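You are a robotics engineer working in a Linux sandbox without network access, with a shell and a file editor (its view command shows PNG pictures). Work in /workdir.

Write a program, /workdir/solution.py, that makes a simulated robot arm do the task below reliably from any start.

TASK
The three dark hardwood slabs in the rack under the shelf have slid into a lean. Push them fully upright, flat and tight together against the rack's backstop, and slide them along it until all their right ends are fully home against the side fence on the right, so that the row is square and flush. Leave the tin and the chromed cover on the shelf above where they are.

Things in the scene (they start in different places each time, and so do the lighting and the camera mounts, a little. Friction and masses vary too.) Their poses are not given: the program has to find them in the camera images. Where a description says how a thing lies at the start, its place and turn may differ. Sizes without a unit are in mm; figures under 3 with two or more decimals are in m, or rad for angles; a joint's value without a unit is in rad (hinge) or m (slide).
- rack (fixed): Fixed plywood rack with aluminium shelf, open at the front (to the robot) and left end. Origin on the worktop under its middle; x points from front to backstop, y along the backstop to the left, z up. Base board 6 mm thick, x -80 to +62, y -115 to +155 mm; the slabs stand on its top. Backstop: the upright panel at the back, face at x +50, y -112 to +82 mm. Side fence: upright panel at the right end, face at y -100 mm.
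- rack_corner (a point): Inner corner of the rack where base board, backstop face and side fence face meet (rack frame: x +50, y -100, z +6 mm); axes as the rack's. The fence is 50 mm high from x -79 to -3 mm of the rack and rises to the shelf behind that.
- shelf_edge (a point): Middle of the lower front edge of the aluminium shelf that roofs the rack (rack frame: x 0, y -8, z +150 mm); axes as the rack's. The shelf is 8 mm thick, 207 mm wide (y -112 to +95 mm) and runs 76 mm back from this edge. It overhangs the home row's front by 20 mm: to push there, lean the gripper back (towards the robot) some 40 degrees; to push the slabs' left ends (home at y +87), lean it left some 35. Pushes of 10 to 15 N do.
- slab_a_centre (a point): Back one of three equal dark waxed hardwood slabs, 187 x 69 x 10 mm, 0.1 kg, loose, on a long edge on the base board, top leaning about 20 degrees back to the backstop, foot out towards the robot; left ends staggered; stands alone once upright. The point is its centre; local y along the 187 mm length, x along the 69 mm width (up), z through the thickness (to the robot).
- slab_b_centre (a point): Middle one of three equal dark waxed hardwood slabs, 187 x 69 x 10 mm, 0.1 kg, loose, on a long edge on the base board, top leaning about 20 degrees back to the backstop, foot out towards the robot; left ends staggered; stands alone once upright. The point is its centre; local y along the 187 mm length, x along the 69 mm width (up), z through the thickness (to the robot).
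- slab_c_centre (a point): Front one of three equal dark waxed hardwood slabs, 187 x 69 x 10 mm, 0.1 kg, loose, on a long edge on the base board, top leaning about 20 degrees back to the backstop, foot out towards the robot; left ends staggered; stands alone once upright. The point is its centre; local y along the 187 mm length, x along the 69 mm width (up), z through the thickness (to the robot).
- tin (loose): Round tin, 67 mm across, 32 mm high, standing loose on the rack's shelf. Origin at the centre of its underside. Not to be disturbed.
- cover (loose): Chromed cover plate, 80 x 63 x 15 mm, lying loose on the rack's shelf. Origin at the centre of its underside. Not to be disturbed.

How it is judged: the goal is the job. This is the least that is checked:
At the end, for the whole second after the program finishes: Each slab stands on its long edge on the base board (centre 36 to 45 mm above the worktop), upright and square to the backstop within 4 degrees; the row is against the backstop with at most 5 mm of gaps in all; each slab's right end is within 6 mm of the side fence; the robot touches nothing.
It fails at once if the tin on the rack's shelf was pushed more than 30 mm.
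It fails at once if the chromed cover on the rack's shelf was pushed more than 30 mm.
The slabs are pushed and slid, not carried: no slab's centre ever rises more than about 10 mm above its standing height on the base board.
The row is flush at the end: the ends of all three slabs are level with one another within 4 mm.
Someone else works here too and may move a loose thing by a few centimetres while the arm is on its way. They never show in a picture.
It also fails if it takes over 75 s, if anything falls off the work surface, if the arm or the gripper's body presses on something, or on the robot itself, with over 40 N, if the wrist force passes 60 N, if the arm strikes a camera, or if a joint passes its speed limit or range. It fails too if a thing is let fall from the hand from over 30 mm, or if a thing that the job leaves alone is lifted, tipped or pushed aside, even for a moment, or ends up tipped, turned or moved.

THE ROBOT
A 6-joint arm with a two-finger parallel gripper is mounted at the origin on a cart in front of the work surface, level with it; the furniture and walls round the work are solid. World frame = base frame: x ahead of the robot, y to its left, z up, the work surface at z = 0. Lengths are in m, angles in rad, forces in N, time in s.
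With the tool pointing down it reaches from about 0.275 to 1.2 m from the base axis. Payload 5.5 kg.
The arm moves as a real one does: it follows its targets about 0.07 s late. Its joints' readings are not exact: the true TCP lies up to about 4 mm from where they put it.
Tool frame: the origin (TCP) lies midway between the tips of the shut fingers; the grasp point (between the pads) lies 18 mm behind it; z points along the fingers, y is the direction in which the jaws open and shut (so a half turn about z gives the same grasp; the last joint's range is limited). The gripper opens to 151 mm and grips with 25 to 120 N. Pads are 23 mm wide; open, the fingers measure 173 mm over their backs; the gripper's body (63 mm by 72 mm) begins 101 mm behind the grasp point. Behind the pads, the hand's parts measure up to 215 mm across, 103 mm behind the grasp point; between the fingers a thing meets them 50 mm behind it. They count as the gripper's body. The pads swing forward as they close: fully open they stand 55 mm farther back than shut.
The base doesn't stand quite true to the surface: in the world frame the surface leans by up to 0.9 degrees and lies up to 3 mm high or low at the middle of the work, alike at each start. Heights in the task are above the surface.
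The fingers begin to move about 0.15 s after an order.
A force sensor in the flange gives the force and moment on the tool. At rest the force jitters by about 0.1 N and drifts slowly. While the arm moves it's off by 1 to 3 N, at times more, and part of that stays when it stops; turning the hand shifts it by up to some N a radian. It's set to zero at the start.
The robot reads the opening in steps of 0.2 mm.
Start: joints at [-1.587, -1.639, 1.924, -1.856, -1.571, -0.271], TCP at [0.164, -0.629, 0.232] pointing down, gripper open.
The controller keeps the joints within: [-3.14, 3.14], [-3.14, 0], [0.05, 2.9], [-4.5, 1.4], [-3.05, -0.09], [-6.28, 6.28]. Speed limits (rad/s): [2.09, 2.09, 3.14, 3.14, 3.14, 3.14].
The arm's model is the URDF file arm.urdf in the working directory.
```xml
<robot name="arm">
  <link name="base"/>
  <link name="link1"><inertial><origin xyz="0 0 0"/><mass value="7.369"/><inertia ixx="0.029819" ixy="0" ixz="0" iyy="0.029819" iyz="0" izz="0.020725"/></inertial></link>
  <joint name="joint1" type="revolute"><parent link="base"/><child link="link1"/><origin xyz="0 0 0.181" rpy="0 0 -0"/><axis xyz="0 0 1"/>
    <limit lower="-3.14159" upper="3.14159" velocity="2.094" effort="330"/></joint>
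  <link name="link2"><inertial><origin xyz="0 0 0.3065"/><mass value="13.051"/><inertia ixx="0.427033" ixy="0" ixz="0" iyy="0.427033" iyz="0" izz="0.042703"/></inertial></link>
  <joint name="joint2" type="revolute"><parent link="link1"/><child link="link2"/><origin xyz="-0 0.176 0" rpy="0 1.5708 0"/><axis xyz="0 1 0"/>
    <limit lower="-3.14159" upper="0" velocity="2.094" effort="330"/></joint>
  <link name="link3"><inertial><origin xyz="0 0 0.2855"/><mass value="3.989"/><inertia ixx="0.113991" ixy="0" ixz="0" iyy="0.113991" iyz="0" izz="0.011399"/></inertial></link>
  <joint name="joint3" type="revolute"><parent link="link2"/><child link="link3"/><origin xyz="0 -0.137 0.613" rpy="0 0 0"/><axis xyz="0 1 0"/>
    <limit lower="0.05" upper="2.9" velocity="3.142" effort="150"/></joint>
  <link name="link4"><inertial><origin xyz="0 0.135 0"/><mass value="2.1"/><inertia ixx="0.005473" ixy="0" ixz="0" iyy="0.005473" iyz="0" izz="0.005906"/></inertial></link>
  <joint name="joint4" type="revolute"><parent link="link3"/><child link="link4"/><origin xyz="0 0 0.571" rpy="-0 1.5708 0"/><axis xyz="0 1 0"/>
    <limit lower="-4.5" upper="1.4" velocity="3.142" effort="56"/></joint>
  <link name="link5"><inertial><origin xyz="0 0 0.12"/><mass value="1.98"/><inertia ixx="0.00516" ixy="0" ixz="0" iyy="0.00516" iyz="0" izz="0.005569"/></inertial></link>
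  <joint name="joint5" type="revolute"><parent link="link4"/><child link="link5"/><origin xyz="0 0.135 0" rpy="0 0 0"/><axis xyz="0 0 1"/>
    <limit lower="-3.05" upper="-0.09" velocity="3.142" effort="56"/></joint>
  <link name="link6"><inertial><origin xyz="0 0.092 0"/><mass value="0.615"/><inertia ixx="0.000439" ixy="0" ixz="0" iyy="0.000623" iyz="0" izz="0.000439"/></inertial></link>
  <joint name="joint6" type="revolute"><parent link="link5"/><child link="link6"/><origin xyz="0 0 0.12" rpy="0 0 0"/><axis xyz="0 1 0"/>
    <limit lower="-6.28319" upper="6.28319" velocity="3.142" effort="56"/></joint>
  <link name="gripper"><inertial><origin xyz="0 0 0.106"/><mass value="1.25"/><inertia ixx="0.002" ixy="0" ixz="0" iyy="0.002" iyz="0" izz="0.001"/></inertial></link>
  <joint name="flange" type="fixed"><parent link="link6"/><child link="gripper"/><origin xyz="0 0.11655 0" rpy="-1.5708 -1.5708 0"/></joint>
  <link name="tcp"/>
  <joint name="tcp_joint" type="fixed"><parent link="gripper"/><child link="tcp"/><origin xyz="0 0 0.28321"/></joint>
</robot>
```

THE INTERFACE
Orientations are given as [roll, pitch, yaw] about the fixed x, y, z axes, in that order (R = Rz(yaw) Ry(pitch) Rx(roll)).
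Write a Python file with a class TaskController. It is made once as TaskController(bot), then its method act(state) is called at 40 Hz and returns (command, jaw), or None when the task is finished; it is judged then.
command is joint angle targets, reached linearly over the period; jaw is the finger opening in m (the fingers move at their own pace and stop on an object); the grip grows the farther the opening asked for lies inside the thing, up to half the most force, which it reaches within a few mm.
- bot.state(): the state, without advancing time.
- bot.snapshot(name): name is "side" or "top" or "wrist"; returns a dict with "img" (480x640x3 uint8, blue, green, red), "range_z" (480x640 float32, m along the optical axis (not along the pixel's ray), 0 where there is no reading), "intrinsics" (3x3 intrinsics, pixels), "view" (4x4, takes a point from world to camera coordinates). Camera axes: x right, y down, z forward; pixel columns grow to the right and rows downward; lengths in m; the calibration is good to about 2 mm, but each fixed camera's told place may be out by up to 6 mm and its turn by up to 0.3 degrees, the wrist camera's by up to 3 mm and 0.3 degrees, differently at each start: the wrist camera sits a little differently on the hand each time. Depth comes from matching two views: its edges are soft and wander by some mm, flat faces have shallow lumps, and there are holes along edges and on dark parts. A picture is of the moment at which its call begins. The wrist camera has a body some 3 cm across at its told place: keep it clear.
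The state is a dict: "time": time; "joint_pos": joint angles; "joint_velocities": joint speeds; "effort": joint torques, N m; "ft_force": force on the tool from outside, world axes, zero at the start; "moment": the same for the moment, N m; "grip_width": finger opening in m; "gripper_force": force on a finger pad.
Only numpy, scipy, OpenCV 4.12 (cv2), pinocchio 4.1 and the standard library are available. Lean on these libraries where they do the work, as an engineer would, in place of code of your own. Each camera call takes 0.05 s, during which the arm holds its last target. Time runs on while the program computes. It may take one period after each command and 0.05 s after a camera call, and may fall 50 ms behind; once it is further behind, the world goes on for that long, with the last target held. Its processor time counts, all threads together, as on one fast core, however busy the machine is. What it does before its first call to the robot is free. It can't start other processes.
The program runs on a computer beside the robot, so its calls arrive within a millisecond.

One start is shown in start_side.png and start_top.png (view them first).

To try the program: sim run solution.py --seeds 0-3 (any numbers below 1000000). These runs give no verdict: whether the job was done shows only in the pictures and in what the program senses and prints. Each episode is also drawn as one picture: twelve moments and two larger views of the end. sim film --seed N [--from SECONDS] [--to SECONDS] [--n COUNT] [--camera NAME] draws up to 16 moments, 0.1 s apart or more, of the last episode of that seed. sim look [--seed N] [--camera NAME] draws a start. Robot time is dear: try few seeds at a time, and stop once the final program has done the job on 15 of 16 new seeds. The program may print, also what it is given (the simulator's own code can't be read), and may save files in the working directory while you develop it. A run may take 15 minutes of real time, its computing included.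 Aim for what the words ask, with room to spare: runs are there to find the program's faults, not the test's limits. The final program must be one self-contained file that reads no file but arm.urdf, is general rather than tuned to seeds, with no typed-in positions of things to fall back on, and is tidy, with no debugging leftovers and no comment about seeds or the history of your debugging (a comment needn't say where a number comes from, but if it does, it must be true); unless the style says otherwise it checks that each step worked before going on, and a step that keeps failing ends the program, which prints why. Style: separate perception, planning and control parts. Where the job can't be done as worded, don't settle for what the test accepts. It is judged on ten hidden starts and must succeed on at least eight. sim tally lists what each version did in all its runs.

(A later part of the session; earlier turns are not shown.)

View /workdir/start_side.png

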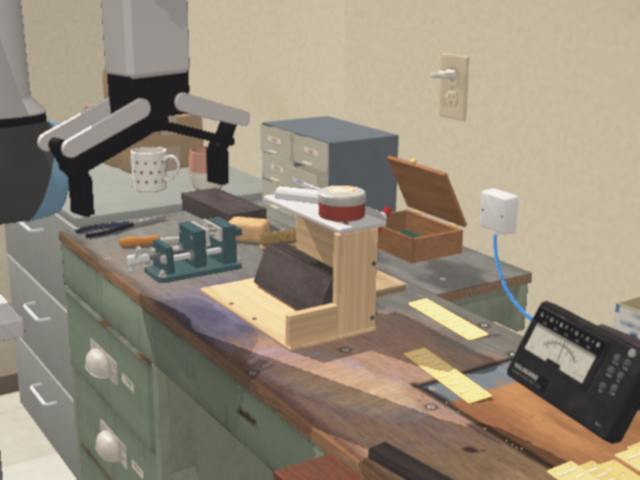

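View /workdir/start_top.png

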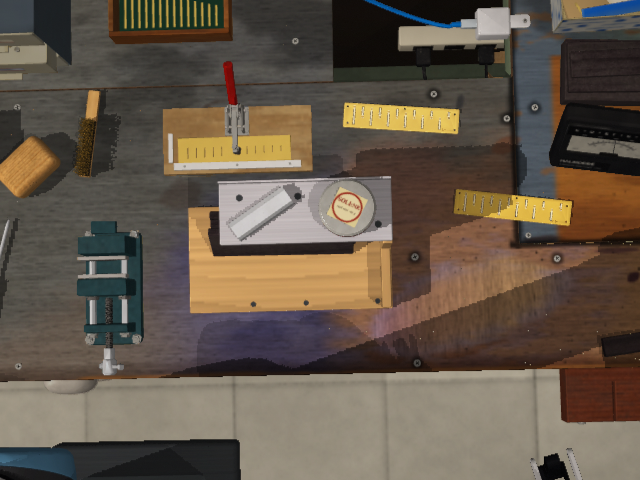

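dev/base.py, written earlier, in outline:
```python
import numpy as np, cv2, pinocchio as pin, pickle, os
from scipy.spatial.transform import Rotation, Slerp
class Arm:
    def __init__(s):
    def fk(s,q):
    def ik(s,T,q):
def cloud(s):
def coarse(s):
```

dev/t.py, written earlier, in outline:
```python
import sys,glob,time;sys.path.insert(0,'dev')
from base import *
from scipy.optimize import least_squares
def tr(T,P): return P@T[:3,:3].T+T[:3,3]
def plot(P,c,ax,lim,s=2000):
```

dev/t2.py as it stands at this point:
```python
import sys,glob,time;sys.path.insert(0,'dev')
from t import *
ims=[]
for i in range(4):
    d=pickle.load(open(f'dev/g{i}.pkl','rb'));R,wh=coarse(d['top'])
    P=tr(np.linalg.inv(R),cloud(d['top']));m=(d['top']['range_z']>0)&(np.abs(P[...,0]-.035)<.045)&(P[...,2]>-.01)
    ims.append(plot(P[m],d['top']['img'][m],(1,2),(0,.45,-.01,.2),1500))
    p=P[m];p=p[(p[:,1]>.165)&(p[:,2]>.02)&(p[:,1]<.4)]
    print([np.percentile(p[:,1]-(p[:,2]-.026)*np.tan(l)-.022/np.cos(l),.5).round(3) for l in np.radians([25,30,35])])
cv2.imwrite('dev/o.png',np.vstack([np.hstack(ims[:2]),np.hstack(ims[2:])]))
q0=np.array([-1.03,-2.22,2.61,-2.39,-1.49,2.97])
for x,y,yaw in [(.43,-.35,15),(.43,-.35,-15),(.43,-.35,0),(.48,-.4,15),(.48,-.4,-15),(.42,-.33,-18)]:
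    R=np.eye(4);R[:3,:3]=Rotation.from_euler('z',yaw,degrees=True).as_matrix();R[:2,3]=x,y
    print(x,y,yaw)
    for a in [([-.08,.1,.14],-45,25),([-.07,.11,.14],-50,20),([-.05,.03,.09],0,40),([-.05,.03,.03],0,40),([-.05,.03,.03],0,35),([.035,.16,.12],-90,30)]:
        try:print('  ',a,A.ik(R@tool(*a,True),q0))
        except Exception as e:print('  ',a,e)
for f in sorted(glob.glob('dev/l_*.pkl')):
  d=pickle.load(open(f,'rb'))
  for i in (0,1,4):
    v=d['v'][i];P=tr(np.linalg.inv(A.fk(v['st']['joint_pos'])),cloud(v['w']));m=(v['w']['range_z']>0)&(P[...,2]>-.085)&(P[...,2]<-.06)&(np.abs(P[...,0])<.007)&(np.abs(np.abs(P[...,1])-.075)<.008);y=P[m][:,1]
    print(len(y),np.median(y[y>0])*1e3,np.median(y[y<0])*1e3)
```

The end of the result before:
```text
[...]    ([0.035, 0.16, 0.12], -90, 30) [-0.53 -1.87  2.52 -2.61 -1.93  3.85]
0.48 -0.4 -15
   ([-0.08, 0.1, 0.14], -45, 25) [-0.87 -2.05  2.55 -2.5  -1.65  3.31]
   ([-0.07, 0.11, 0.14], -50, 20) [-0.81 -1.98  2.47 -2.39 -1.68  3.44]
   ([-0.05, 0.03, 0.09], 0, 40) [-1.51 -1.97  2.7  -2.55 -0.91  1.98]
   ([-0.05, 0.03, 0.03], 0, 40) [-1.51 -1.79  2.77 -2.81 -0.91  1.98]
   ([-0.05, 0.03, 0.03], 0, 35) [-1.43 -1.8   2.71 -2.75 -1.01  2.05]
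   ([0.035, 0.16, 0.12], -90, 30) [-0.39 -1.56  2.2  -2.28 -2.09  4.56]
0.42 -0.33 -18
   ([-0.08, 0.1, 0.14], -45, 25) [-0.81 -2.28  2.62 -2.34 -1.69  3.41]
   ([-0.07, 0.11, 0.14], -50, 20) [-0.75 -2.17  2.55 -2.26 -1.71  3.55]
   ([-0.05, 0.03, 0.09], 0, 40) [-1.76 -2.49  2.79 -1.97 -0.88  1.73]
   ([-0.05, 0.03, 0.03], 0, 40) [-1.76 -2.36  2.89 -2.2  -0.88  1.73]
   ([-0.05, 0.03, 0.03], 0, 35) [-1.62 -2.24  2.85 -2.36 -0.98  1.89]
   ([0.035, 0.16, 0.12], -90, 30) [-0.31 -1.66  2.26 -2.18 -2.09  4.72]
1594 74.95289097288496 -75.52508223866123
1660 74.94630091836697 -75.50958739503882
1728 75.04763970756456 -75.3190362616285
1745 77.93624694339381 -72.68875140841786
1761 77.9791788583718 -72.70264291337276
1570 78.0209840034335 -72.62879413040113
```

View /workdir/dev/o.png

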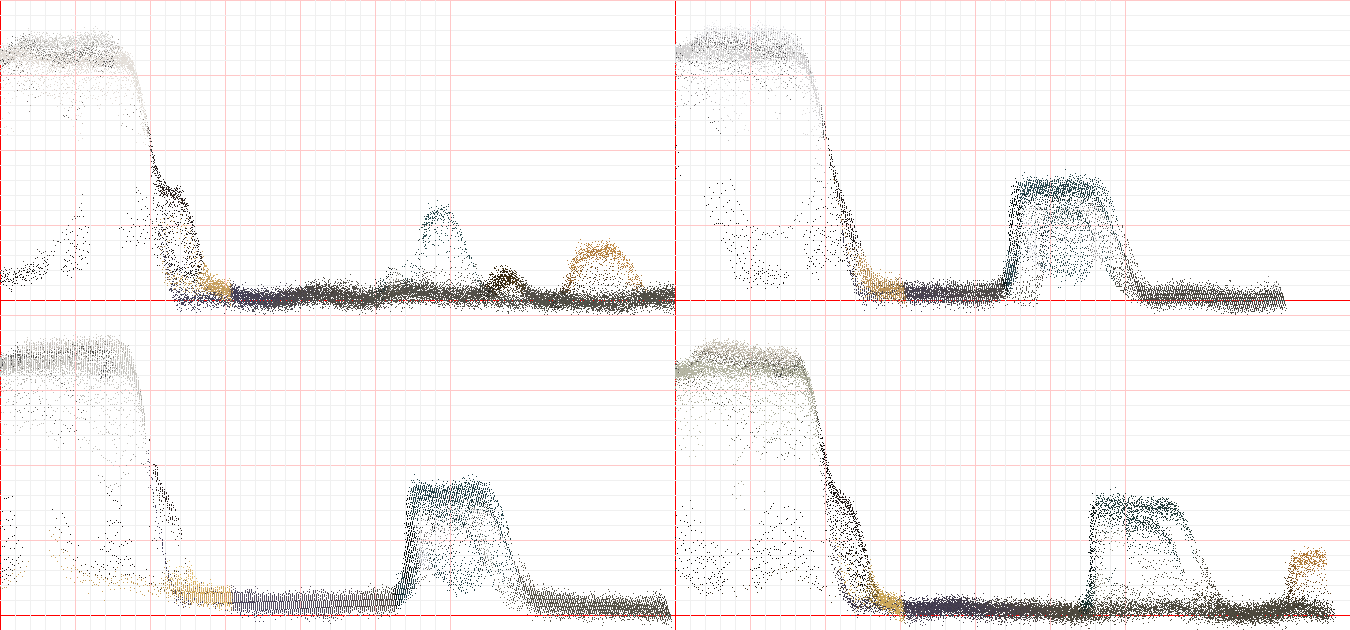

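```bash
cd /workdir; cat > solution.py <<'E'
"""Square up three leaning slabs in a rack with the tips of the shut gripper.

The top camera finds the rack roughly. From then on the program looks with the wrist
camera, measures the row against the rack and makes the push that the row still needs:
on the front face to stand it up against the backstop, on the left ends to slide it home.
It finishes when a look shows the row upright, tight and home.

Units are m, rad, N and s. Unless a name says otherwise, points are in the rack frame.
"""
from dataclasses import dataclass

import cv2
import numpy as np
import pinocchio as pin
from scipy.optimize import least_squares
from scipy.spatial.transform import Rotation, Slerp

# Rack, slabs and hand
BASE_Z = 0.006
BASE_LEFT_Y = 0.155
BACKSTOP_X = 0.050
FENCE_Y = -0.100
SHELF_SIZE = (0.076, 0.207)
SHELF_CENTRE = (0.038, -0.0085)
SLAB_LENGTH, SLAB_HEIGHT, ROW_THICKNESS = 0.187, 0.069, 0.030
HOME_FRONT_X = BACKSTOP_X - ROW_THICKNESS
HOME_END_Y = FENCE_Y + SLAB_LENGTH
JAW_OPEN = 0.151
PAD_HALF_WIDTH = 0.0115
LINKAGE_HALF_WIDTH = 0.022
PERIOD = 0.025


class StepFailed(Exception):
    """A step did not work; the message says why."""


def transform(pose, points):
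    return points @ pose[:3, :3].T + pose[:3, 3]


def inside(points, *ranges):
    """Mask of the points within an (x, y, z) box; None leaves an axis free."""
    mask = np.ones(len(points), bool)
    for axis, limits in enumerate(ranges):
        if limits is not None:
            mask &= (points[:, axis] > limits[0]) & (points[:, axis] < limits[1])
    return mask


# ------------------------------------------------------------------ perception

# Patches of the rack's faces that no slab covers: normal axis, place on it, (x, y, z) extent.
RACK_FACES = (
    (2, BASE_Z, ((-0.072, -0.020), (-0.090, 0.145), None)),
    (0, BACKSTOP_X, (None, (-0.090, 0.072), (0.085, 0.140))),
    (1, FENCE_Y, ((-0.070, 0.040), None, (0.014, 0.042))),
)


@dataclass
class Cloud:
    points: np.ndarray
    normals: np.ndarray

    def seen_from(self, frame):
        """The same cloud in the coordinates of the given frame."""
        return Cloud(transform(np.linalg.inv(frame), self.points), self.normals @ frame[:3, :3])


@dataclass
class Row:
    foot_x: float   # foremost point of the front face's foot
    gap: float      # room left between the front face and its home, at the worst corner
    lean: float     # of the front face, positive with the top towards the backstop
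    skew: float     # of the front face about the vertical
    end_y: float    # left end of the slab that sticks out most

    def __str__(self):
        return (f"lean {np.degrees(self.lean):.1f} deg, skew {np.degrees(self.skew):.1f} deg, "
                f"gap {1e3 * self.gap:.1f} mm, {1e3 * (self.end_y - HOME_END_Y):.1f} mm from home")


def camera_points(shot):
    """The depth picture as an image of points in camera coordinates."""
    depth = shot["range_z"]
    (fx, _, cx), (_, fy, cy), _ = shot["intrinsics"]
    v, u = np.indices(depth.shape)
    return np.dstack([(u - cx) / fx * depth, (v - cy) / fy * depth, depth]).astype(np.float32)


def surface_cloud(shot):
    """World points with normals, without holes and the points smeared over depth edges."""
    points = camera_points(shot)
    valid = (points[..., 2] > 0).astype(np.float32)
    share = cv2.blur(valid, (5, 5))
    smooth = cv2.blur(points, (5, 5)) / np.maximum(share, 1e-3)[..., None]
    keep = (valid > 0) & (share > 0.85)
    points = points[keep]
    normals = np.cross(cv2.Sobel(smooth, -1, 0, 1)[keep], cv2.Sobel(smooth, -1, 1, 0)[keep])
    normals /= np.linalg.norm(normals, axis=1, keepdims=True) + 1e-12
    facing = -np.sum(normals * points, axis=1) > 0.25 * np.linalg.norm(points, axis=1)
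    return Cloud(points[facing], normals[facing]).seen_from(shot["view"])


def find_rack(shot):
    """Rough world pose of the rack from its shelf, and the scene's points in that frame."""
    world = transform(np.linalg.inv(shot["view"]), camera_points(shot))
    valid = shot["range_z"] > 0
    high = valid & (world[..., 2] > 0.135) & (world[..., 2] < 0.210)
    joined = cv2.morphologyEx(high.astype(np.uint8), cv2.MORPH_CLOSE, np.ones((3, 3)))
    joined = cv2.morphologyEx(joined, cv2.MORPH_OPEN, np.ones((5, 5)))
    count, labels, stats, _ = cv2.connectedComponentsWithStats(joined)
    candidates = []
    for label in np.flatnonzero(stats[1:count, cv2.CC_STAT_AREA] > 1500) + 1:
        outline = world[(labels == label) & high][:, :2].astype(np.float32)
        centre, size, angle = cv2.minAreaRect(outline)
        yaw = np.radians(angle if size[0] < size[1] else angle + 90)
        candidates.append((np.abs(np.sort(size) - SHELF_SIZE).sum(), centre, yaw))
    if not candidates or min(candidates)[0] > 0.05:
        raise StepFailed("the top camera shows nothing of the shelf's size and height")
    _, centre, yaw = min(candidates)
    if np.dot(centre, [np.cos(yaw), np.sin(yaw)]) < 0:   # the open front faces the robot
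        yaw += np.pi
    rack = np.eye(4)
    rack[:3, :3] = Rotation.from_euler("z", yaw).as_matrix()
    rack[:2, 3] = centre - rack[:2, :2] @ SHELF_CENTRE
    return rack, transform(np.linalg.inv(rack), world[valid])


def centre_on_fingers(cloud, tcp):
    """Take out the wrist camera's sideways mounting error, using the open pads' inner faces."""
    local = cloud.seen_from(tcp).points
    sides = [local[inside(local, (-0.007, 0.007), (y - 0.008, y + 0.008), (-0.085, -0.060)), 1]
             for y in (-JAW_OPEN / 2, JAW_OPEN / 2)]
    if min(map(len, sides)) < 20:
        return cloud
    offset = np.mean([np.median(side) for side in sides])
    return Cloud(cloud.points - offset * tcp[:3, 1], cloud.normals)


def fit_rack(cloud, rack):
    """Refine the rack's world pose by fitting base board, backstop and fence to the cloud."""
    near = inside(cloud.seen_from(rack).points, (-0.11, 0.09), (-0.14, 0.18), (-0.02, 0.16))
    cloud = Cloud(cloud.points[near][::2], cloud.normals[near][::2])
    for reach in (0.025, 0.012, 0.006, 0.003, 0.003):
        local = cloud.seen_from(rack)
        rows, errors = [], []
        for axis, place, extent in RACK_FACES:
            on_face = (inside(local.points, *extent)
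                       & (np.abs(local.points[:, axis] - place) < reach)
                       & (np.abs(local.normals[:, axis]) > 0.8))
            points = local.points[on_face]
            if len(points) < 100:
                raise StepFailed("the wrist camera does not show the rack's faces")
            normal = np.broadcast_to(np.eye(3)[axis], points.shape)
            rows.append(np.hstack([normal, np.cross(points, normal)]))
            errors.append(points[:, axis] - place)
        twist = np.linalg.lstsq(np.vstack(rows), np.concatenate(errors), rcond=None)[0]
        rack = rack @ pin.exp6(twist).homogeneous
    return rack


def measure_row(cloud):
    """Front face and left ends of the slabs, from a cloud in the rack frame."""
    slabs = inside(cloud.points, (-0.075, BACKSTOP_X - 0.002),
                   (FENCE_Y + 0.006, BASE_LEFT_Y + 0.020), (BASE_Z + 0.010, BASE_Z + 0.058))
    front = cloud.points[slabs & (cloud.normals[:, 0] < -0.75)]
    ends = cloud.points[slabs & (cloud.normals[:, 1] > 0.8)]
    if len(front) < 1500:
        raise StepFailed("no standing slab is to be seen in the rack")

    terms = np.column_stack([np.ones(len(front)), front[:, 1], front[:, 2] - BASE_Z])[::4]
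    plane = least_squares(lambda c: terms @ c - front[::4, 0], [np.median(front[:, 0]), 0, 0],
                          jac=lambda c: terms, loss="cauchy", f_scale=0.0015).x
    middle_y = np.median(front[:, 1])
    corners = np.array([[plane @ (1, middle_y + dy, dz) for dy in (-0.09, 0.09)]
                        for dz in (0, SLAB_HEIGHT)])

    strips = np.floor(ends[:, 0] / 0.005)
    end_ys = [np.median(ends[strips == strip, 1])
              for strip, count in zip(*np.unique(strips, return_counts=True)) if count >= 60]
    if not end_ys or max(end_ys) < HOME_END_Y - 0.006:
        raise StepFailed("the slabs' left ends are not to be seen")
    return Row(foot_x=corners[0].min(), gap=HOME_FRONT_X - corners.min(),
               lean=np.arctan(plane[2]), skew=np.arctan(plane[1]), end_y=max(end_ys))


def is_free_below(cloud, spot):
    """Whether nothing stands where the fingertips will come down to the given spot."""
    x, y, _ = spot
    column = inside(cloud.points, (x - 0.014, x + 0.014), (y - 0.014, y + 0.014),
                    (BASE_Z + 0.010, BASE_Z + SLAB_HEIGHT))
    return np.count_nonzero(column) < 40


# -------------------------------------------------------------------- planning

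MAX_GAP = 0.0025
MAX_ANGLE = np.radians(1.5)
MAX_END_ERROR = 0.002
HOVER_Z = 0.105
JOINT_MARGIN = 0.05


@dataclass
class Push:
    name: str
    hover: np.ndarray       # world pose above the start
    start: np.ndarray       # world pose at which the stroke begins
    direction: np.ndarray   # world unit vector
    travel: float           # expected distance to the hard stop
    jaw: float


class Arm:
    """Kinematics, and joint paths for straight moves of the TCP."""

    def __init__(self):
        self.model = pin.buildModelFromUrdf("arm.urdf")
        self.data = self.model.createData()
        self.tcp = self.model.getFrameId("tcp")

    def pose(self, joints):
        pin.framesForwardKinematics(self.model, self.data, joints)
        return self.data.oMf[self.tcp].homogeneous.copy()

    def solve(self, pose, joints, margin=0.01):
        """Joint angles for the pose, on the same branch as the given ones."""
        for _ in range(60):
            error = pin.log6(np.linalg.inv(self.pose(joints)) @ pose).vector
            if np.linalg.norm(error) < 1e-6:
                if (np.all(joints > self.model.lowerPositionLimit + margin)
                        and np.all(joints < self.model.upperPositionLimit - margin)):
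                    return joints
                break
            jacobian = pin.computeFrameJacobian(self.model, self.data, joints, self.tcp)
            step = np.linalg.solve(jacobian.T @ jacobian + 1e-6 * np.eye(6), jacobian.T @ error)
            joints = joints + step * min(1.0, 0.3 / np.abs(step).max())
        raise StepFailed("a pose is out of the arm's reach")

    def reaches(self, pose, joints):
        try:
            self.solve(pose, joints, JOINT_MARGIN)
        except StepFailed:
            return False
        return True

    def straight_path(self, joints, goal, speed, turn_rate=0.9):
        """Minimum-jerk joint targets, one per period, at the given mean speeds at most."""
        start = self.pose(joints)
        turns = Rotation.from_matrix([start[:3, :3], goal[:3, :3]])
        shift = goal[:3, 3] - start[:3, 3]
        duration = max(0.5, np.linalg.norm(shift) / speed,
                       (turns[0].inv() * turns[1]).magnitude() / turn_rate)
        for _ in range(3):
            t = np.linspace(0, 1, int(duration / PERIOD) + 2)
            progress = np.clip(10 * t**3 - 15 * t**4 + 6 * t**5, 0, 1)
            path, pose = [joints], np.eye(4)
            for share, turn in zip(progress[1:], Slerp([0, 1], turns)(progress[1:]).as_matrix()):
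                pose[:3, :3], pose[:3, 3] = turn, start[:3, 3] + share * shift
                path.append(self.solve(pose, path[-1]))
            load = (np.abs(np.diff(path, axis=0)) / PERIOD / self.model.velocityLimit).max()
            if load < 0.75:
                return path[1:]
            duration *= load / 0.7
        raise StepFailed("a move would pass a joint's speed limit")


def shifted(pose, offset):
    moved = pose.copy()
    moved[:3, 3] += offset
    return moved


def hand_pose(tip, heading, lean):
    """TCP pose with the fingers leaning from the vertical so as to point towards the heading.

    The jaws open level, and the camera is underneath, where it sees in below the shelf.
    """
    pose = np.eye(4)
    pose[:3, :3] = Rotation.from_euler("ZY", [heading, np.pi - lean]).as_matrix()
    pose[:3, 3] = tip
    return pose


def survey_pose(rack):
    """Pose at the front left from which the camera sees rack, front face and left ends."""
    return rack @ hand_pose((-0.075, 0.100, 0.135), np.radians(-45), np.radians(25))


def make_push(name, rack, start, heading, lean, travel, jaw):
    return Push(name, hover=rack @ hand_pose((*start[:2], HOVER_Z), heading, lean),
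                start=rack @ hand_pose(start, heading, lean),
                direction=rack[:3, :3] @ (np.cos(heading), np.sin(heading), 0),
                travel=travel, jaw=jaw)


def plan_front_push(rack, row, arm, joints):
    """Push low on the middle of the front slab, so that the feet slide in under the tops."""
    y = min(row.end_y - SLAB_LENGTH / 2, 0.030)
    for lean in np.radians([40, 35, 30]):
        lead = PAD_HALF_WIDTH * np.cos(lean)   # the tips' upper edge touches first
        x = min(row.foot_x, HOME_FRONT_X - row.gap) - 0.018 - lead
        push = make_push("front push", rack, (x, y, 0.024), 0.0, lean,
                         travel=HOME_FRONT_X - lead - x, jaw=0.0)
        if arm.reaches(push.start, joints) and arm.reaches(push.hover, joints):
            return push
    raise StepFailed("the arm cannot reach the front of the row")


def plan_end_push(rack, row, scene):
    """Push on the left ends with the two tips side by side, so that they span all three slabs."""
    x, z = BACKSTOP_X - ROW_THICKNESS / 2, 0.032
    clutter = scene[inside(scene, (x - 0.045, x + 0.045), (BASE_LEFT_Y + 0.025, 0.4), (0.02, 0.3))]
    for lean, standoff in zip(np.radians([35, 30, 25, 25]), (0.018, 0.016, 0.014, 0.009)):
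        lead = PAD_HALF_WIDTH * np.cos(lean)
        y = row.end_y + standoff + lead
        underside = y + (clutter[:, 2] - z) * np.tan(lean) + LINKAGE_HALF_WIDTH / np.cos(lean)
        if np.count_nonzero(clutter[:, 1] < underside + 0.008) < 10:
            return make_push("end push", rack, (x, y, z), -np.pi / 2, lean,
                             travel=y - lead - HOME_END_Y, jaw=0.004)
    raise StepFailed("there is no room for the hand at the left of the row")


def plan_next_push(rack, row, scene, arm, joints):
    """The push that the row still needs, or None when the job is done."""
    if row.gap > MAX_GAP or max(abs(row.lean), abs(row.skew)) > MAX_ANGLE:
        return plan_front_push(rack, row, arm, joints)
    if row.end_y > HOME_END_Y + MAX_END_ERROR:
        return plan_end_push(rack, row, scene)
    return None


# --------------------------------------------------------------------- control

PUSH_FORCE = 13.0
ABORT_FORCE = 28.0
BUMP_FORCE = 9.0
OVERTRAVEL = 0.010
MAX_TRIES = 3
LAST_PUSH_TIME = 59.0


class TaskController:
    """Runs the job as a generator that yields one (joint targets, jaw) command per period."""

    def __init__(self, bot):
        self.bot = bot
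        self.arm = Arm()
        self.state = None
        self.target = None
        self.jaw = JAW_OPEN
        self.rack = None
        self.commands = self.run()

    def act(self, state):
        self.state = state
        return next(self.commands, None)

    def run(self):
        self.target = np.array(self.state["joint_pos"], float)
        try:
            yield from self.square_up_row()
            print("done: the row is upright, tight and home")
        except StepFailed as reason:
            print(f"giving up: {reason}")

    def square_up_row(self):
        self.rack, scene = yield from self.look("top", find_rack)
        yield from self.move(shifted(survey_pose(self.rack), (0, 0, 0.08)), speed=0.25)
        tries = {}
        while True:
            row = yield from self.survey()
            print(f"{self.state['time']:.1f} s: {row}")
            push = plan_next_push(self.rack, row, scene, self.arm, self.target)
            if push is None:
                return
            tries[push.name] = tries.get(push.name, 0) + 1
            if tries[push.name] > MAX_TRIES:
                raise StepFailed(f"the {push.name} has not worked in {MAX_TRIES} tries ({row})")
            if self.state["time"] > LAST_PUSH_TIME:
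                raise StepFailed(f"no time is left for another {push.name} ({row})")
            yield from self.make(push)

    def look(self, camera, interpret):
        """Interpret a picture, taking new ones if that fails."""
        for _ in range(MAX_TRIES - 1):
            try:
                return interpret(self.bot.snapshot(camera))
            except StepFailed:
                yield from self.hold(0.2)
        return interpret(self.bot.snapshot(camera))

    def survey(self):
        """Measure rack and row from the survey pose, with the fingers open and out of view."""
        def interpret(shot):
            cloud = centre_on_fingers(surface_cloud(shot), self.arm.pose(self.target))
            rack = fit_rack(cloud, self.rack)
            return rack, measure_row(cloud.seen_from(rack))

        yield from self.move(survey_pose(self.rack))
        yield from self.set_jaw(JAW_OPEN)
        yield from self.hold(0.25)
        self.rack, row = yield from self.look("wrist", interpret)
        return row

    def make(self, push):
        """Come down beside the row, push it and withdraw; the next survey judges the result."""
        yield from self.set_jaw(push.jaw)
        yield from self.move(push.hover)
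        yield from self.hold(0.2)
        cloud = surface_cloud(self.bot.snapshot("wrist")).seen_from(self.rack)
        if not is_free_below(cloud, (np.linalg.inv(self.rack) @ push.start)[:3, 3]):
            print(f"{push.name}: something has moved into the way")
            return
        try:
            yield from self.descend(push.start)
            try:
                yield from self.stroke(push)
            finally_pose = None
        except StepFailed as reason:
            print(f"{push.name}: {reason}")
        yield from self.move(push.hover)
E
python3 - <<'E'
s=open('/workdir/solution.py').read()
i=s.index("        try:\n            yield from self.descend")
s=s[:i]+'''        if (yield from self.descend(push.start)):
            outcome = yield from self.stroke(push)
            yield from self.move(shifted(self.arm.pose(self.target), -0.015 * push.direction), 0.02)
        else:
            outcome = "met something on the way down"
        print(f"{push.name}: {outcome}")
        yield from self.move(push.hover, speed=0.10)

    def descend(self, goal):
        """Move to the goal, stopping on contact. Returns whether it got there."""
        zero = yield from self.resting_force()
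        for self.target in self.arm.straight_path(self.target, goal, speed=0.05):
            yield self.target, self.jaw
            if np.linalg.norm(self.state["ft_force"] - zero) > BUMP_FORCE:
                return False
        return True

    def stroke(self, push):
        """Advance until the row resists with the push force. Returns a note on how it ended."""
        yield from self.hold(0.15)
        zero = yield from self.resting_force()
        advance, speed, pressed = 0.0, 0.0, 0.0
        deadline = self.state["time"] + 3.0 + push.travel / 0.012
        while advance < push.travel + OVERTRAVEL and self.state["time"] < deadline:
            force = self.state["ft_force"] - zero
            resistance = -force @ push.direction
            if np.linalg.norm(force) > ABORT_FORCE:
                return f"broken off at {np.linalg.norm(force):.0f} N"
            pressed = pressed + PERIOD if resistance > 0.85 * PUSH_FORCE else 0.0
            if pressed > 0.4:
                return (f"held {resistance:.0f} N, "
                        f"{1e3 * (advance - push.travel):+.1f} mm from the expected stop")
            cruise = np.interp(push.travel - advance, (0.004, 0.012), (0.007, 0.018))
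            speed = min(speed + 0.1 * PERIOD, cruise * max(1 - resistance / PUSH_FORCE, -0.5), cruise)
            advance += speed * PERIOD
            self.target = self.arm.solve(shifted(push.start, advance * push.direction), self.target)
            yield self.target, self.jaw
        return "met no firm stop"

    def move(self, goal, speed=0.15):
        for self.target in self.arm.straight_path(self.target, goal, speed):
            yield self.target, self.jaw

    def hold(self, duration):
        for _ in range(round(duration / PERIOD)):
            yield self.target, self.jaw

    def set_jaw(self, opening):
        self.jaw = opening
        deadline = self.state["time"] + 4.0
        while abs(self.state["grip_width"] - opening) > 0.002:
            if self.state["time"] > deadline:
                raise StepFailed("the fingers do not reach the opening asked for")
            yield self.target, self.jaw

    def resting_force(self):
        """The force sensor's present zero, which shifts whenever the hand turns."""
        readings = []
        for _ in range(6):
            yield self.target, self.jaw
            readings.append(self.state["ft_force"])
        return np.mean(readings, axis=0)
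'''
open('/workdir/solution.py','w').write(s)
E
cat > dev/wrap_tail.py <<'E'

import pickle as _pk
_TC=TaskController
class _Bot:
    def __init__(s,b,o): s.b=b;s.o=o
    def snapshot(s,n):
        r=s.b.snapshot(n);s.o.shots.append((n,s.o.state,r));return r
class TaskController(_TC):
    def __init__(s,bot):
        s.shots=[];s.log=[];s.pushes=[];s.real=bot;super().__init__(_Bot(bot,s))
    def stroke(s,p):
        t=s.state['time'];r=yield from super().stroke(p);s.pushes.append((t,s.state['time'],dict(p.__dict__),s.rack));s.bot.snapshot('wrist');return r
    def act(s,st):
        r=super().act(st);s.log.append((st,s.target))
        if r is None:
            n='dev/r_%d_%d.pkl'%tuple(np.abs(s.rack[:2,3])*1000);print(n,'yaw',np.degrees(np.arctan2(s.rack[1,0],s.rack[0,0])).round(1),'q3max',max(l[1][2] for l in s.log).round(2))
            _pk.dump(dict(shots=s.shots,log=s.log,pushes=s.pushes,rack=s.rack),open(n,'wb'))
        return r
E
cat > dev/t3.py <<'E'
import sys,glob,time,pickle;sys.path[:0]=['dev','.']
from solution import *
import base
print(np.abs(hand_pose((0,0,0),np.radians(-45),np.radians(25))-base.tool((0,0,0),-45,25,True)).max())
A=Arm()
for f in sorted(glob.glob('dev/l_*.pkl')):
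  d=pickle.load(open(f,'rb'));R,scene=find_rack(d['top'])
  for i in (1,):
    v=d['v'][i];q=v['st']['joint_pos'];t=time.time();c=centre_on_fingers(surface_cloud(v['w']),A.pose(q));r=fit_rack(c,R);row=measure_row(c.seen_from(r));print(row,time.time()-t)
    print(plan_front_push(r,row,A,q).travel,plan_end_push(r,row,scene).travel)
    p=A.straight_path(np.array([-1.587, -1.639, 1.924, -1.856, -1.571, -0.271]),shifted(survey_pose(R),(0,0,.08)),.25);print(len(p)*.025,np.array(p)[::20].round(2))
E
python3 dev/t3.py
```

```text
2.220446049250313e-16
lean 22.4 deg, skew -0.1 deg, gap 28.9 mm, 39.1 mm from home 0.08368396759033203
0.0469301896660997 0.05707692108620502
3.1500000000000004 [[-1.59 -1.64  1.92 -1.86 -1.57 -0.27]
 [-1.59 -1.66  1.94 -1.85 -1.55 -0.17]
 [-1.59 -1.75  2.02 -1.83 -1.45  0.27]
 [-1.59 -1.97  2.22 -1.89 -1.31  1.04]
 [-1.43 -2.23  2.42 -2.04 -1.3   2.03]
 [-1.11 -2.28  2.48 -2.2  -1.49  2.88]
 [-0.98 -2.26  2.48 -2.23 -1.58  3.15]]
lean 22.0 deg, skew -0.1 deg, gap 28.6 mm, 22.1 mm from home 0.08012962341308594
0.04656070768925949 0.04010247524346053
3.1750000000000003 [[-1.59 -1.64  1.92 -1.86 -1.57 -0.27]
 [-1.59 -1.66  1.94 -1.85 -1.55 -0.17]
 [-1.59 -1.75  2.03 -1.83 -1.45  0.27]
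 [-1.56 -1.97  2.22 -1.89 -1.31  1.05]
 [-1.37 -2.22  2.42 -2.07 -1.32  2.08]
 [-1.01 -2.24  2.47 -2.23 -1.53  2.97]
 [-0.87 -2.2   2.47 -2.27 -1.63  3.26]]
```

```bash
cd /workdir; cat solution.py dev/wrap_tail.py > dev/logged.py; sim run dev/logged.py --seeds 0-1
```

```text
seed 0: ran (31.87 s, 0.07 s of it while the program computed)
  peaks (forces smoothed over 0.04 s; joint_speed as a share of its limit): {'wrist_N': 16.75, 'joint_speed': 0.69}
  printed:
    4.0 s: lean 22.0 deg, skew -0.4 deg, gap 29.4 mm, 43.6 mm from home
    front push: held 13 N, +0.6 mm from the expected stop
    17.1 s: lean -0.2 deg, skew -0.3 deg, gap 0.8 mm, 44.0 mm from home
    end push: held 13 N, -0.2 mm from the expected stop
    30.4 s: lean -0.7 deg, skew 0.1 deg, gap 0.8 mm, 0.0 mm from home
    done: the row is upright, tight and home
    dev/r_456_378.pkl yaw -11.5 q3max 2.78
seed 1: ran (43.48 s, 0.08 s of it while the program computed)
  peaks (forces smoothed over 0.04 s; joint_speed as a share of its limit): {'wrist_N': 17.59, 'joint_speed': 0.7}
  printed:
    4.0 s: lean 23.1 deg, skew -0.1 deg, gap 30.1 mm, 39.5 mm from home
    front push: held 13 N, +0.6 mm from the expected stop
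    17.1 s: lean 0.4 deg, skew 0.0 deg, gap 0.2 mm, 40.6 mm from home
    end push: held 13 N, +2.0 mm from the expected stop
    30.8 s: lean 0.2 deg, skew 0.9 deg, gap 3.0 mm, -0.9 mm from home
    front push: held 13 N, +1.4 mm from the expected stop
    42.0 s: lean 0.4 deg, skew -0.3 deg, gap 1.2 mm, -0.9 mm from home
    done: the row is upright, tight and home
    dev/r_441_397.pkl yaw -10.1 q3max 2.75
seed 0 drawn, picture: /workdir/pics/film_8_0.png
seed 1 drawn, picture: /workdir/pics/film_8_1.png
2 run
```

View /workdir/pics/film_8_1.png

```bash
cd /workdir; cat > dev/a.py <<'E'
import sys,pickle;sys.path[:0]=['dev','.']
from solution import *
np.set_printoptions(precision=1,suppress=True,linewidth=160)
A=Arm();rows=[]
for f in sys.argv[1:]:
    d=pickle.load(open(f,'rb'))
    W=1280;g=np.full((300,W*3//2,3),255,'u1');x0=0
    for t0,t1,p,R in d['pushes']:
        L=[l for l in d['log'] if t0+.15<=l[0]['time']<=t1+1];F=np.array([l[0]['ft_force'] for l in L]);F=(F-F[:6].mean(0))@R[:3,:3]
        X=np.array([(A.pose(l[0]['joint_pos'])[:3,3]-p['start'][:3,3])@p['direction'] for l in L]);Xc=np.array([(A.pose(l[1])[:3,3]-p['start'][:3,3])@p['direction'] for l in L])
        xs=x0+np.arange(len(L))*3
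        for k in range(-3,4): cv2.line(g,(0,150-k*40),(3000,150-k*40),(220,220,220))
        for y,c in [(F[:,0]*8,(0,0,255)),(F[:,1]*8,(0,160,0)),(F[:,2]*8,(255,0,0)),((X-p['travel'])*2000,(0,0,0))]:
            cv2.polylines(g,[np.c_[xs,150-y].astype('i4')],False,c)
        x0=xs[-1]+20
    ims=[s[2]['img'] for s in d['shots'] if s[0]=='wrist'][:9]
    ims=[np.clip((i/255.)**.6*255,0,255).astype('u1') for i in ims]
    ims+= [ims[0]*0]*(9-len(ims))
    cv2.imwrite('dev/o.png',np.vstack([g]+[np.hstack(ims[i:i+3]) for i in (0,3,6)]))
E
python3 dev/a.py dev/r_441_397.pkl
```

View /workdir/dev/o.png

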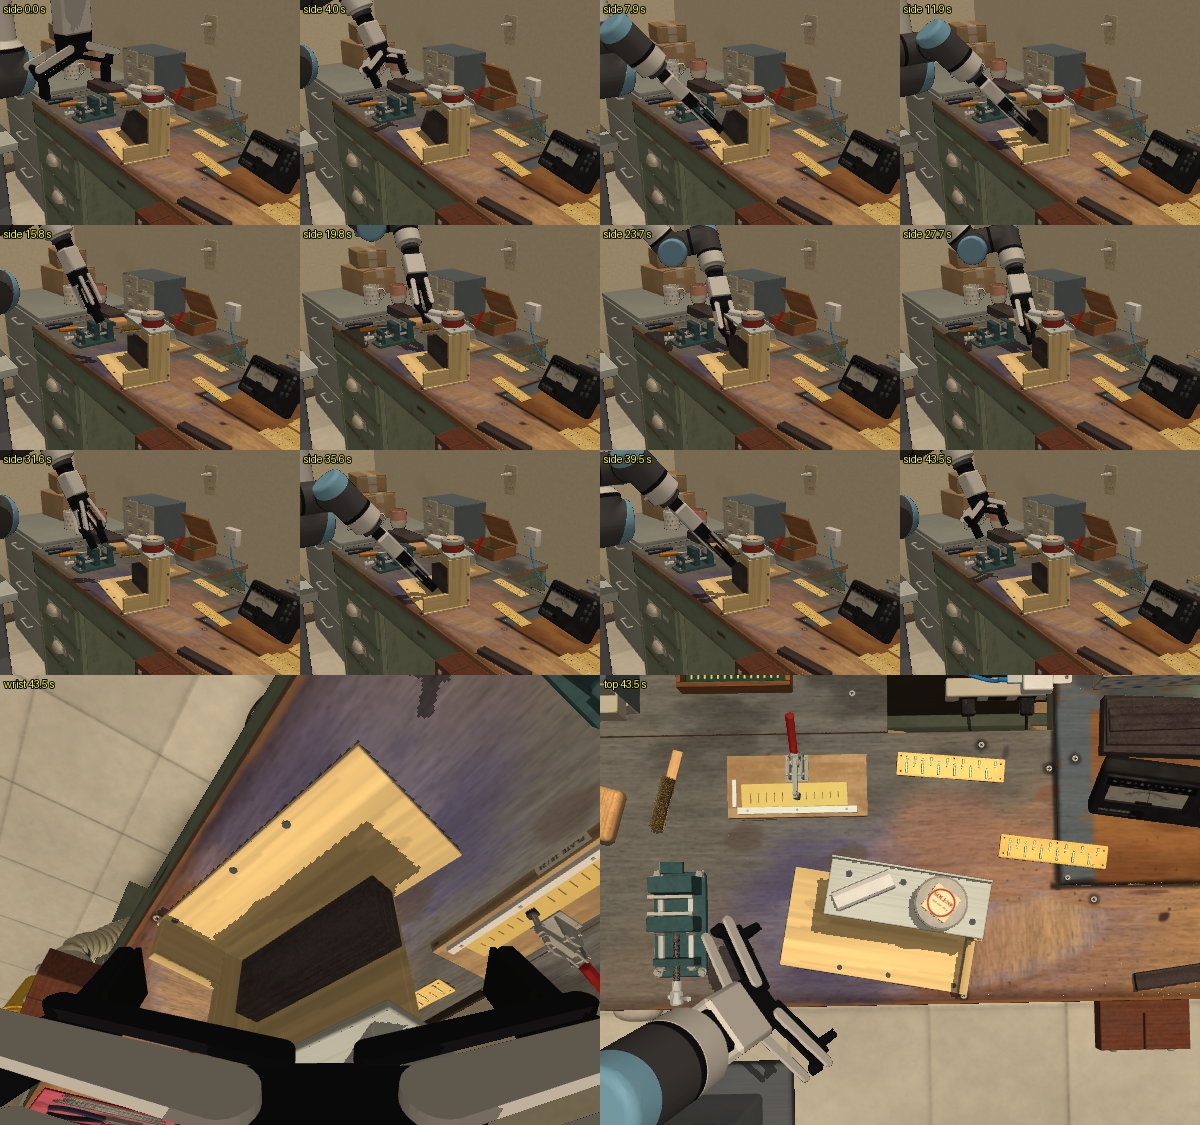

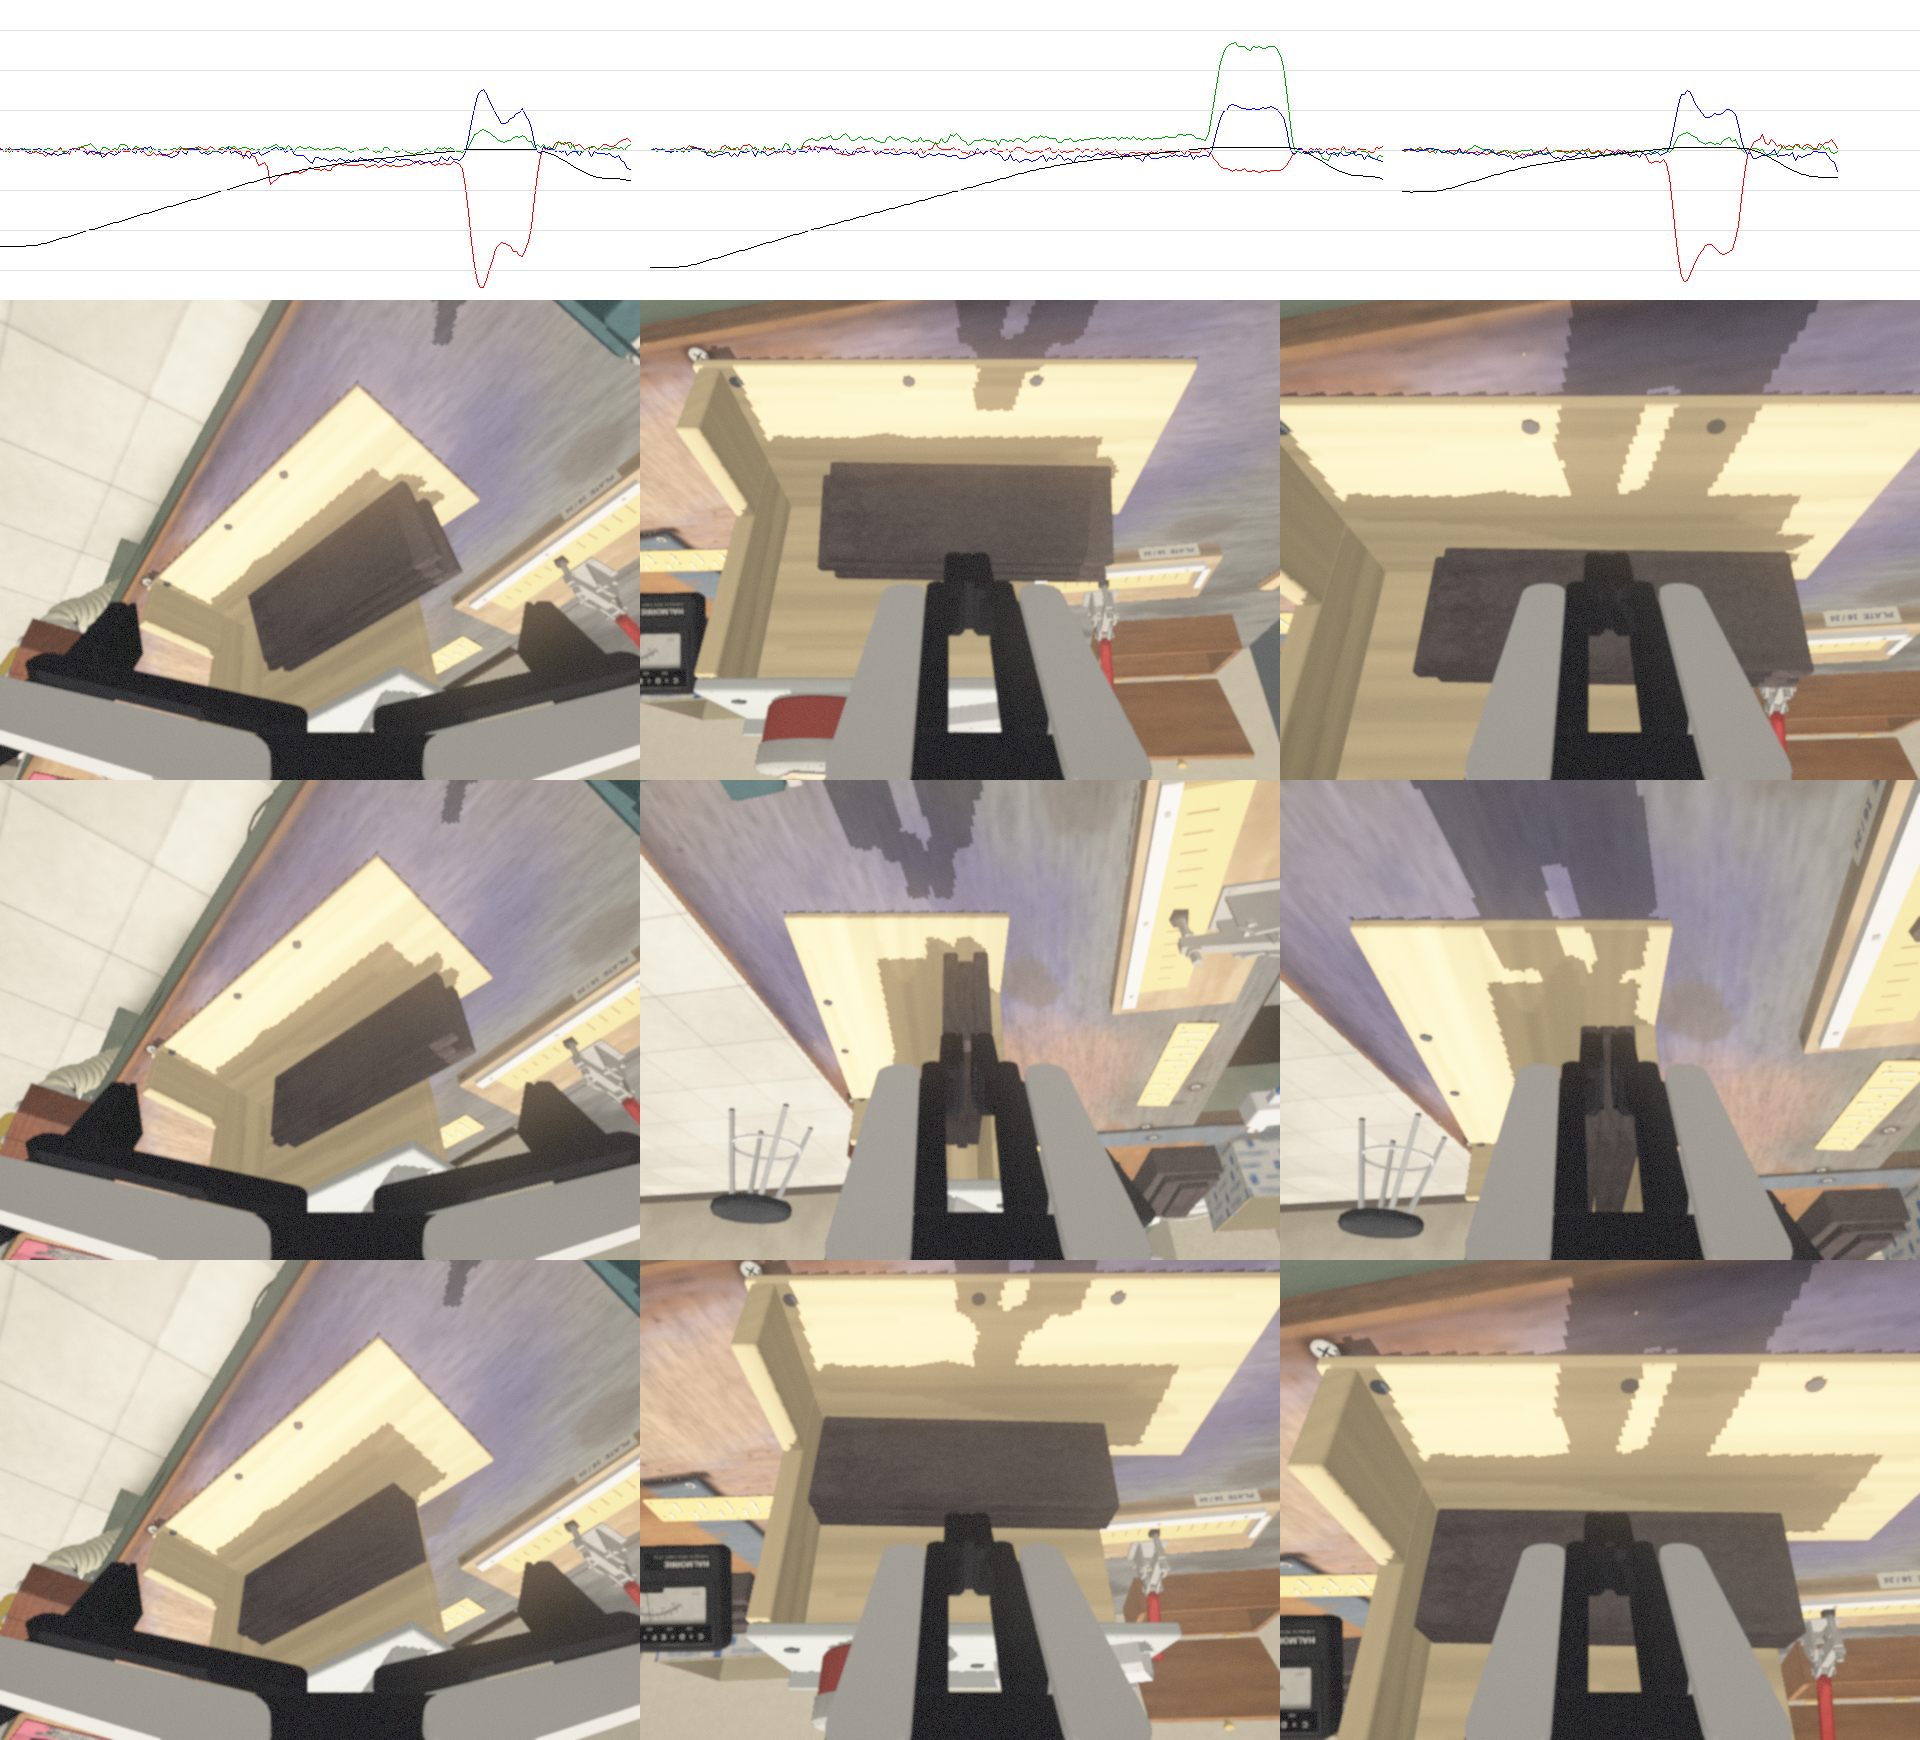

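```bash
cd /workdir; cat > dev/t4.py <<'E'
import sys,glob,time,pickle;sys.path[:0]=['dev','.']
from solution import *
from t import plot
A=Arm()
d=pickle.load(open('dev/l_466_373.pkl','rb'));R,_=find_rack(d['top']);e=pickle.load(open('dev/r_456_378.pkl','rb'))
rows=[]
for sh in (d['v'][0]['w'],d['v'][1]['w'],e['shots'][1][2]):
    c=surface_cloud(sh);r=fit_rack(c,R);c=c.seen_from(r)
    s=inside(c.points,(-.075,.048),(-.094,.175),(.016,.064));en=c.points[s&(c.normals[:,1]>.8)]
    st=np.floor(en[:,0]/.005);print([(int(k*5),int(n),round(1e3*np.median(en[st==k,1]))) for k,n in zip(*np.unique(st,return_counts=True))])
    m=inside(c.points,(-.075,.048),(-.094,.175),(.016,.085))
    rows.append(np.hstack([((sh['img']/255.)**.6*255).astype('u1'),plot(c.points[m],((c.normals[m]+1)*127).astype('u1'),(1,0),(-.1,.17,-.05,.0701),4000)[:480]]))
cv2.imwrite('dev/o.png',np.vstack(rows))
E
python3 dev/t4.py
```

View /workdir/dev/o.png

```text
[(-5, 3, 106), (0, 3, 107), (10, 21, 109), (15, 10, 127), (20, 3, 110), (25, 1, 128)]
[(-5, 28, 107), (0, 59, 107), (5, 102, 108), (10, 148, 109), (15, 130, 108), (20, 67, 109), (25, 16, 130)]
[(-5, 35, 108), (0, 78, 108), (5, 118, 108), (10, 184, 109), (15, 179, 110), (20, 129, 131), (25, 24, 131), (30, 1, 131)]
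```

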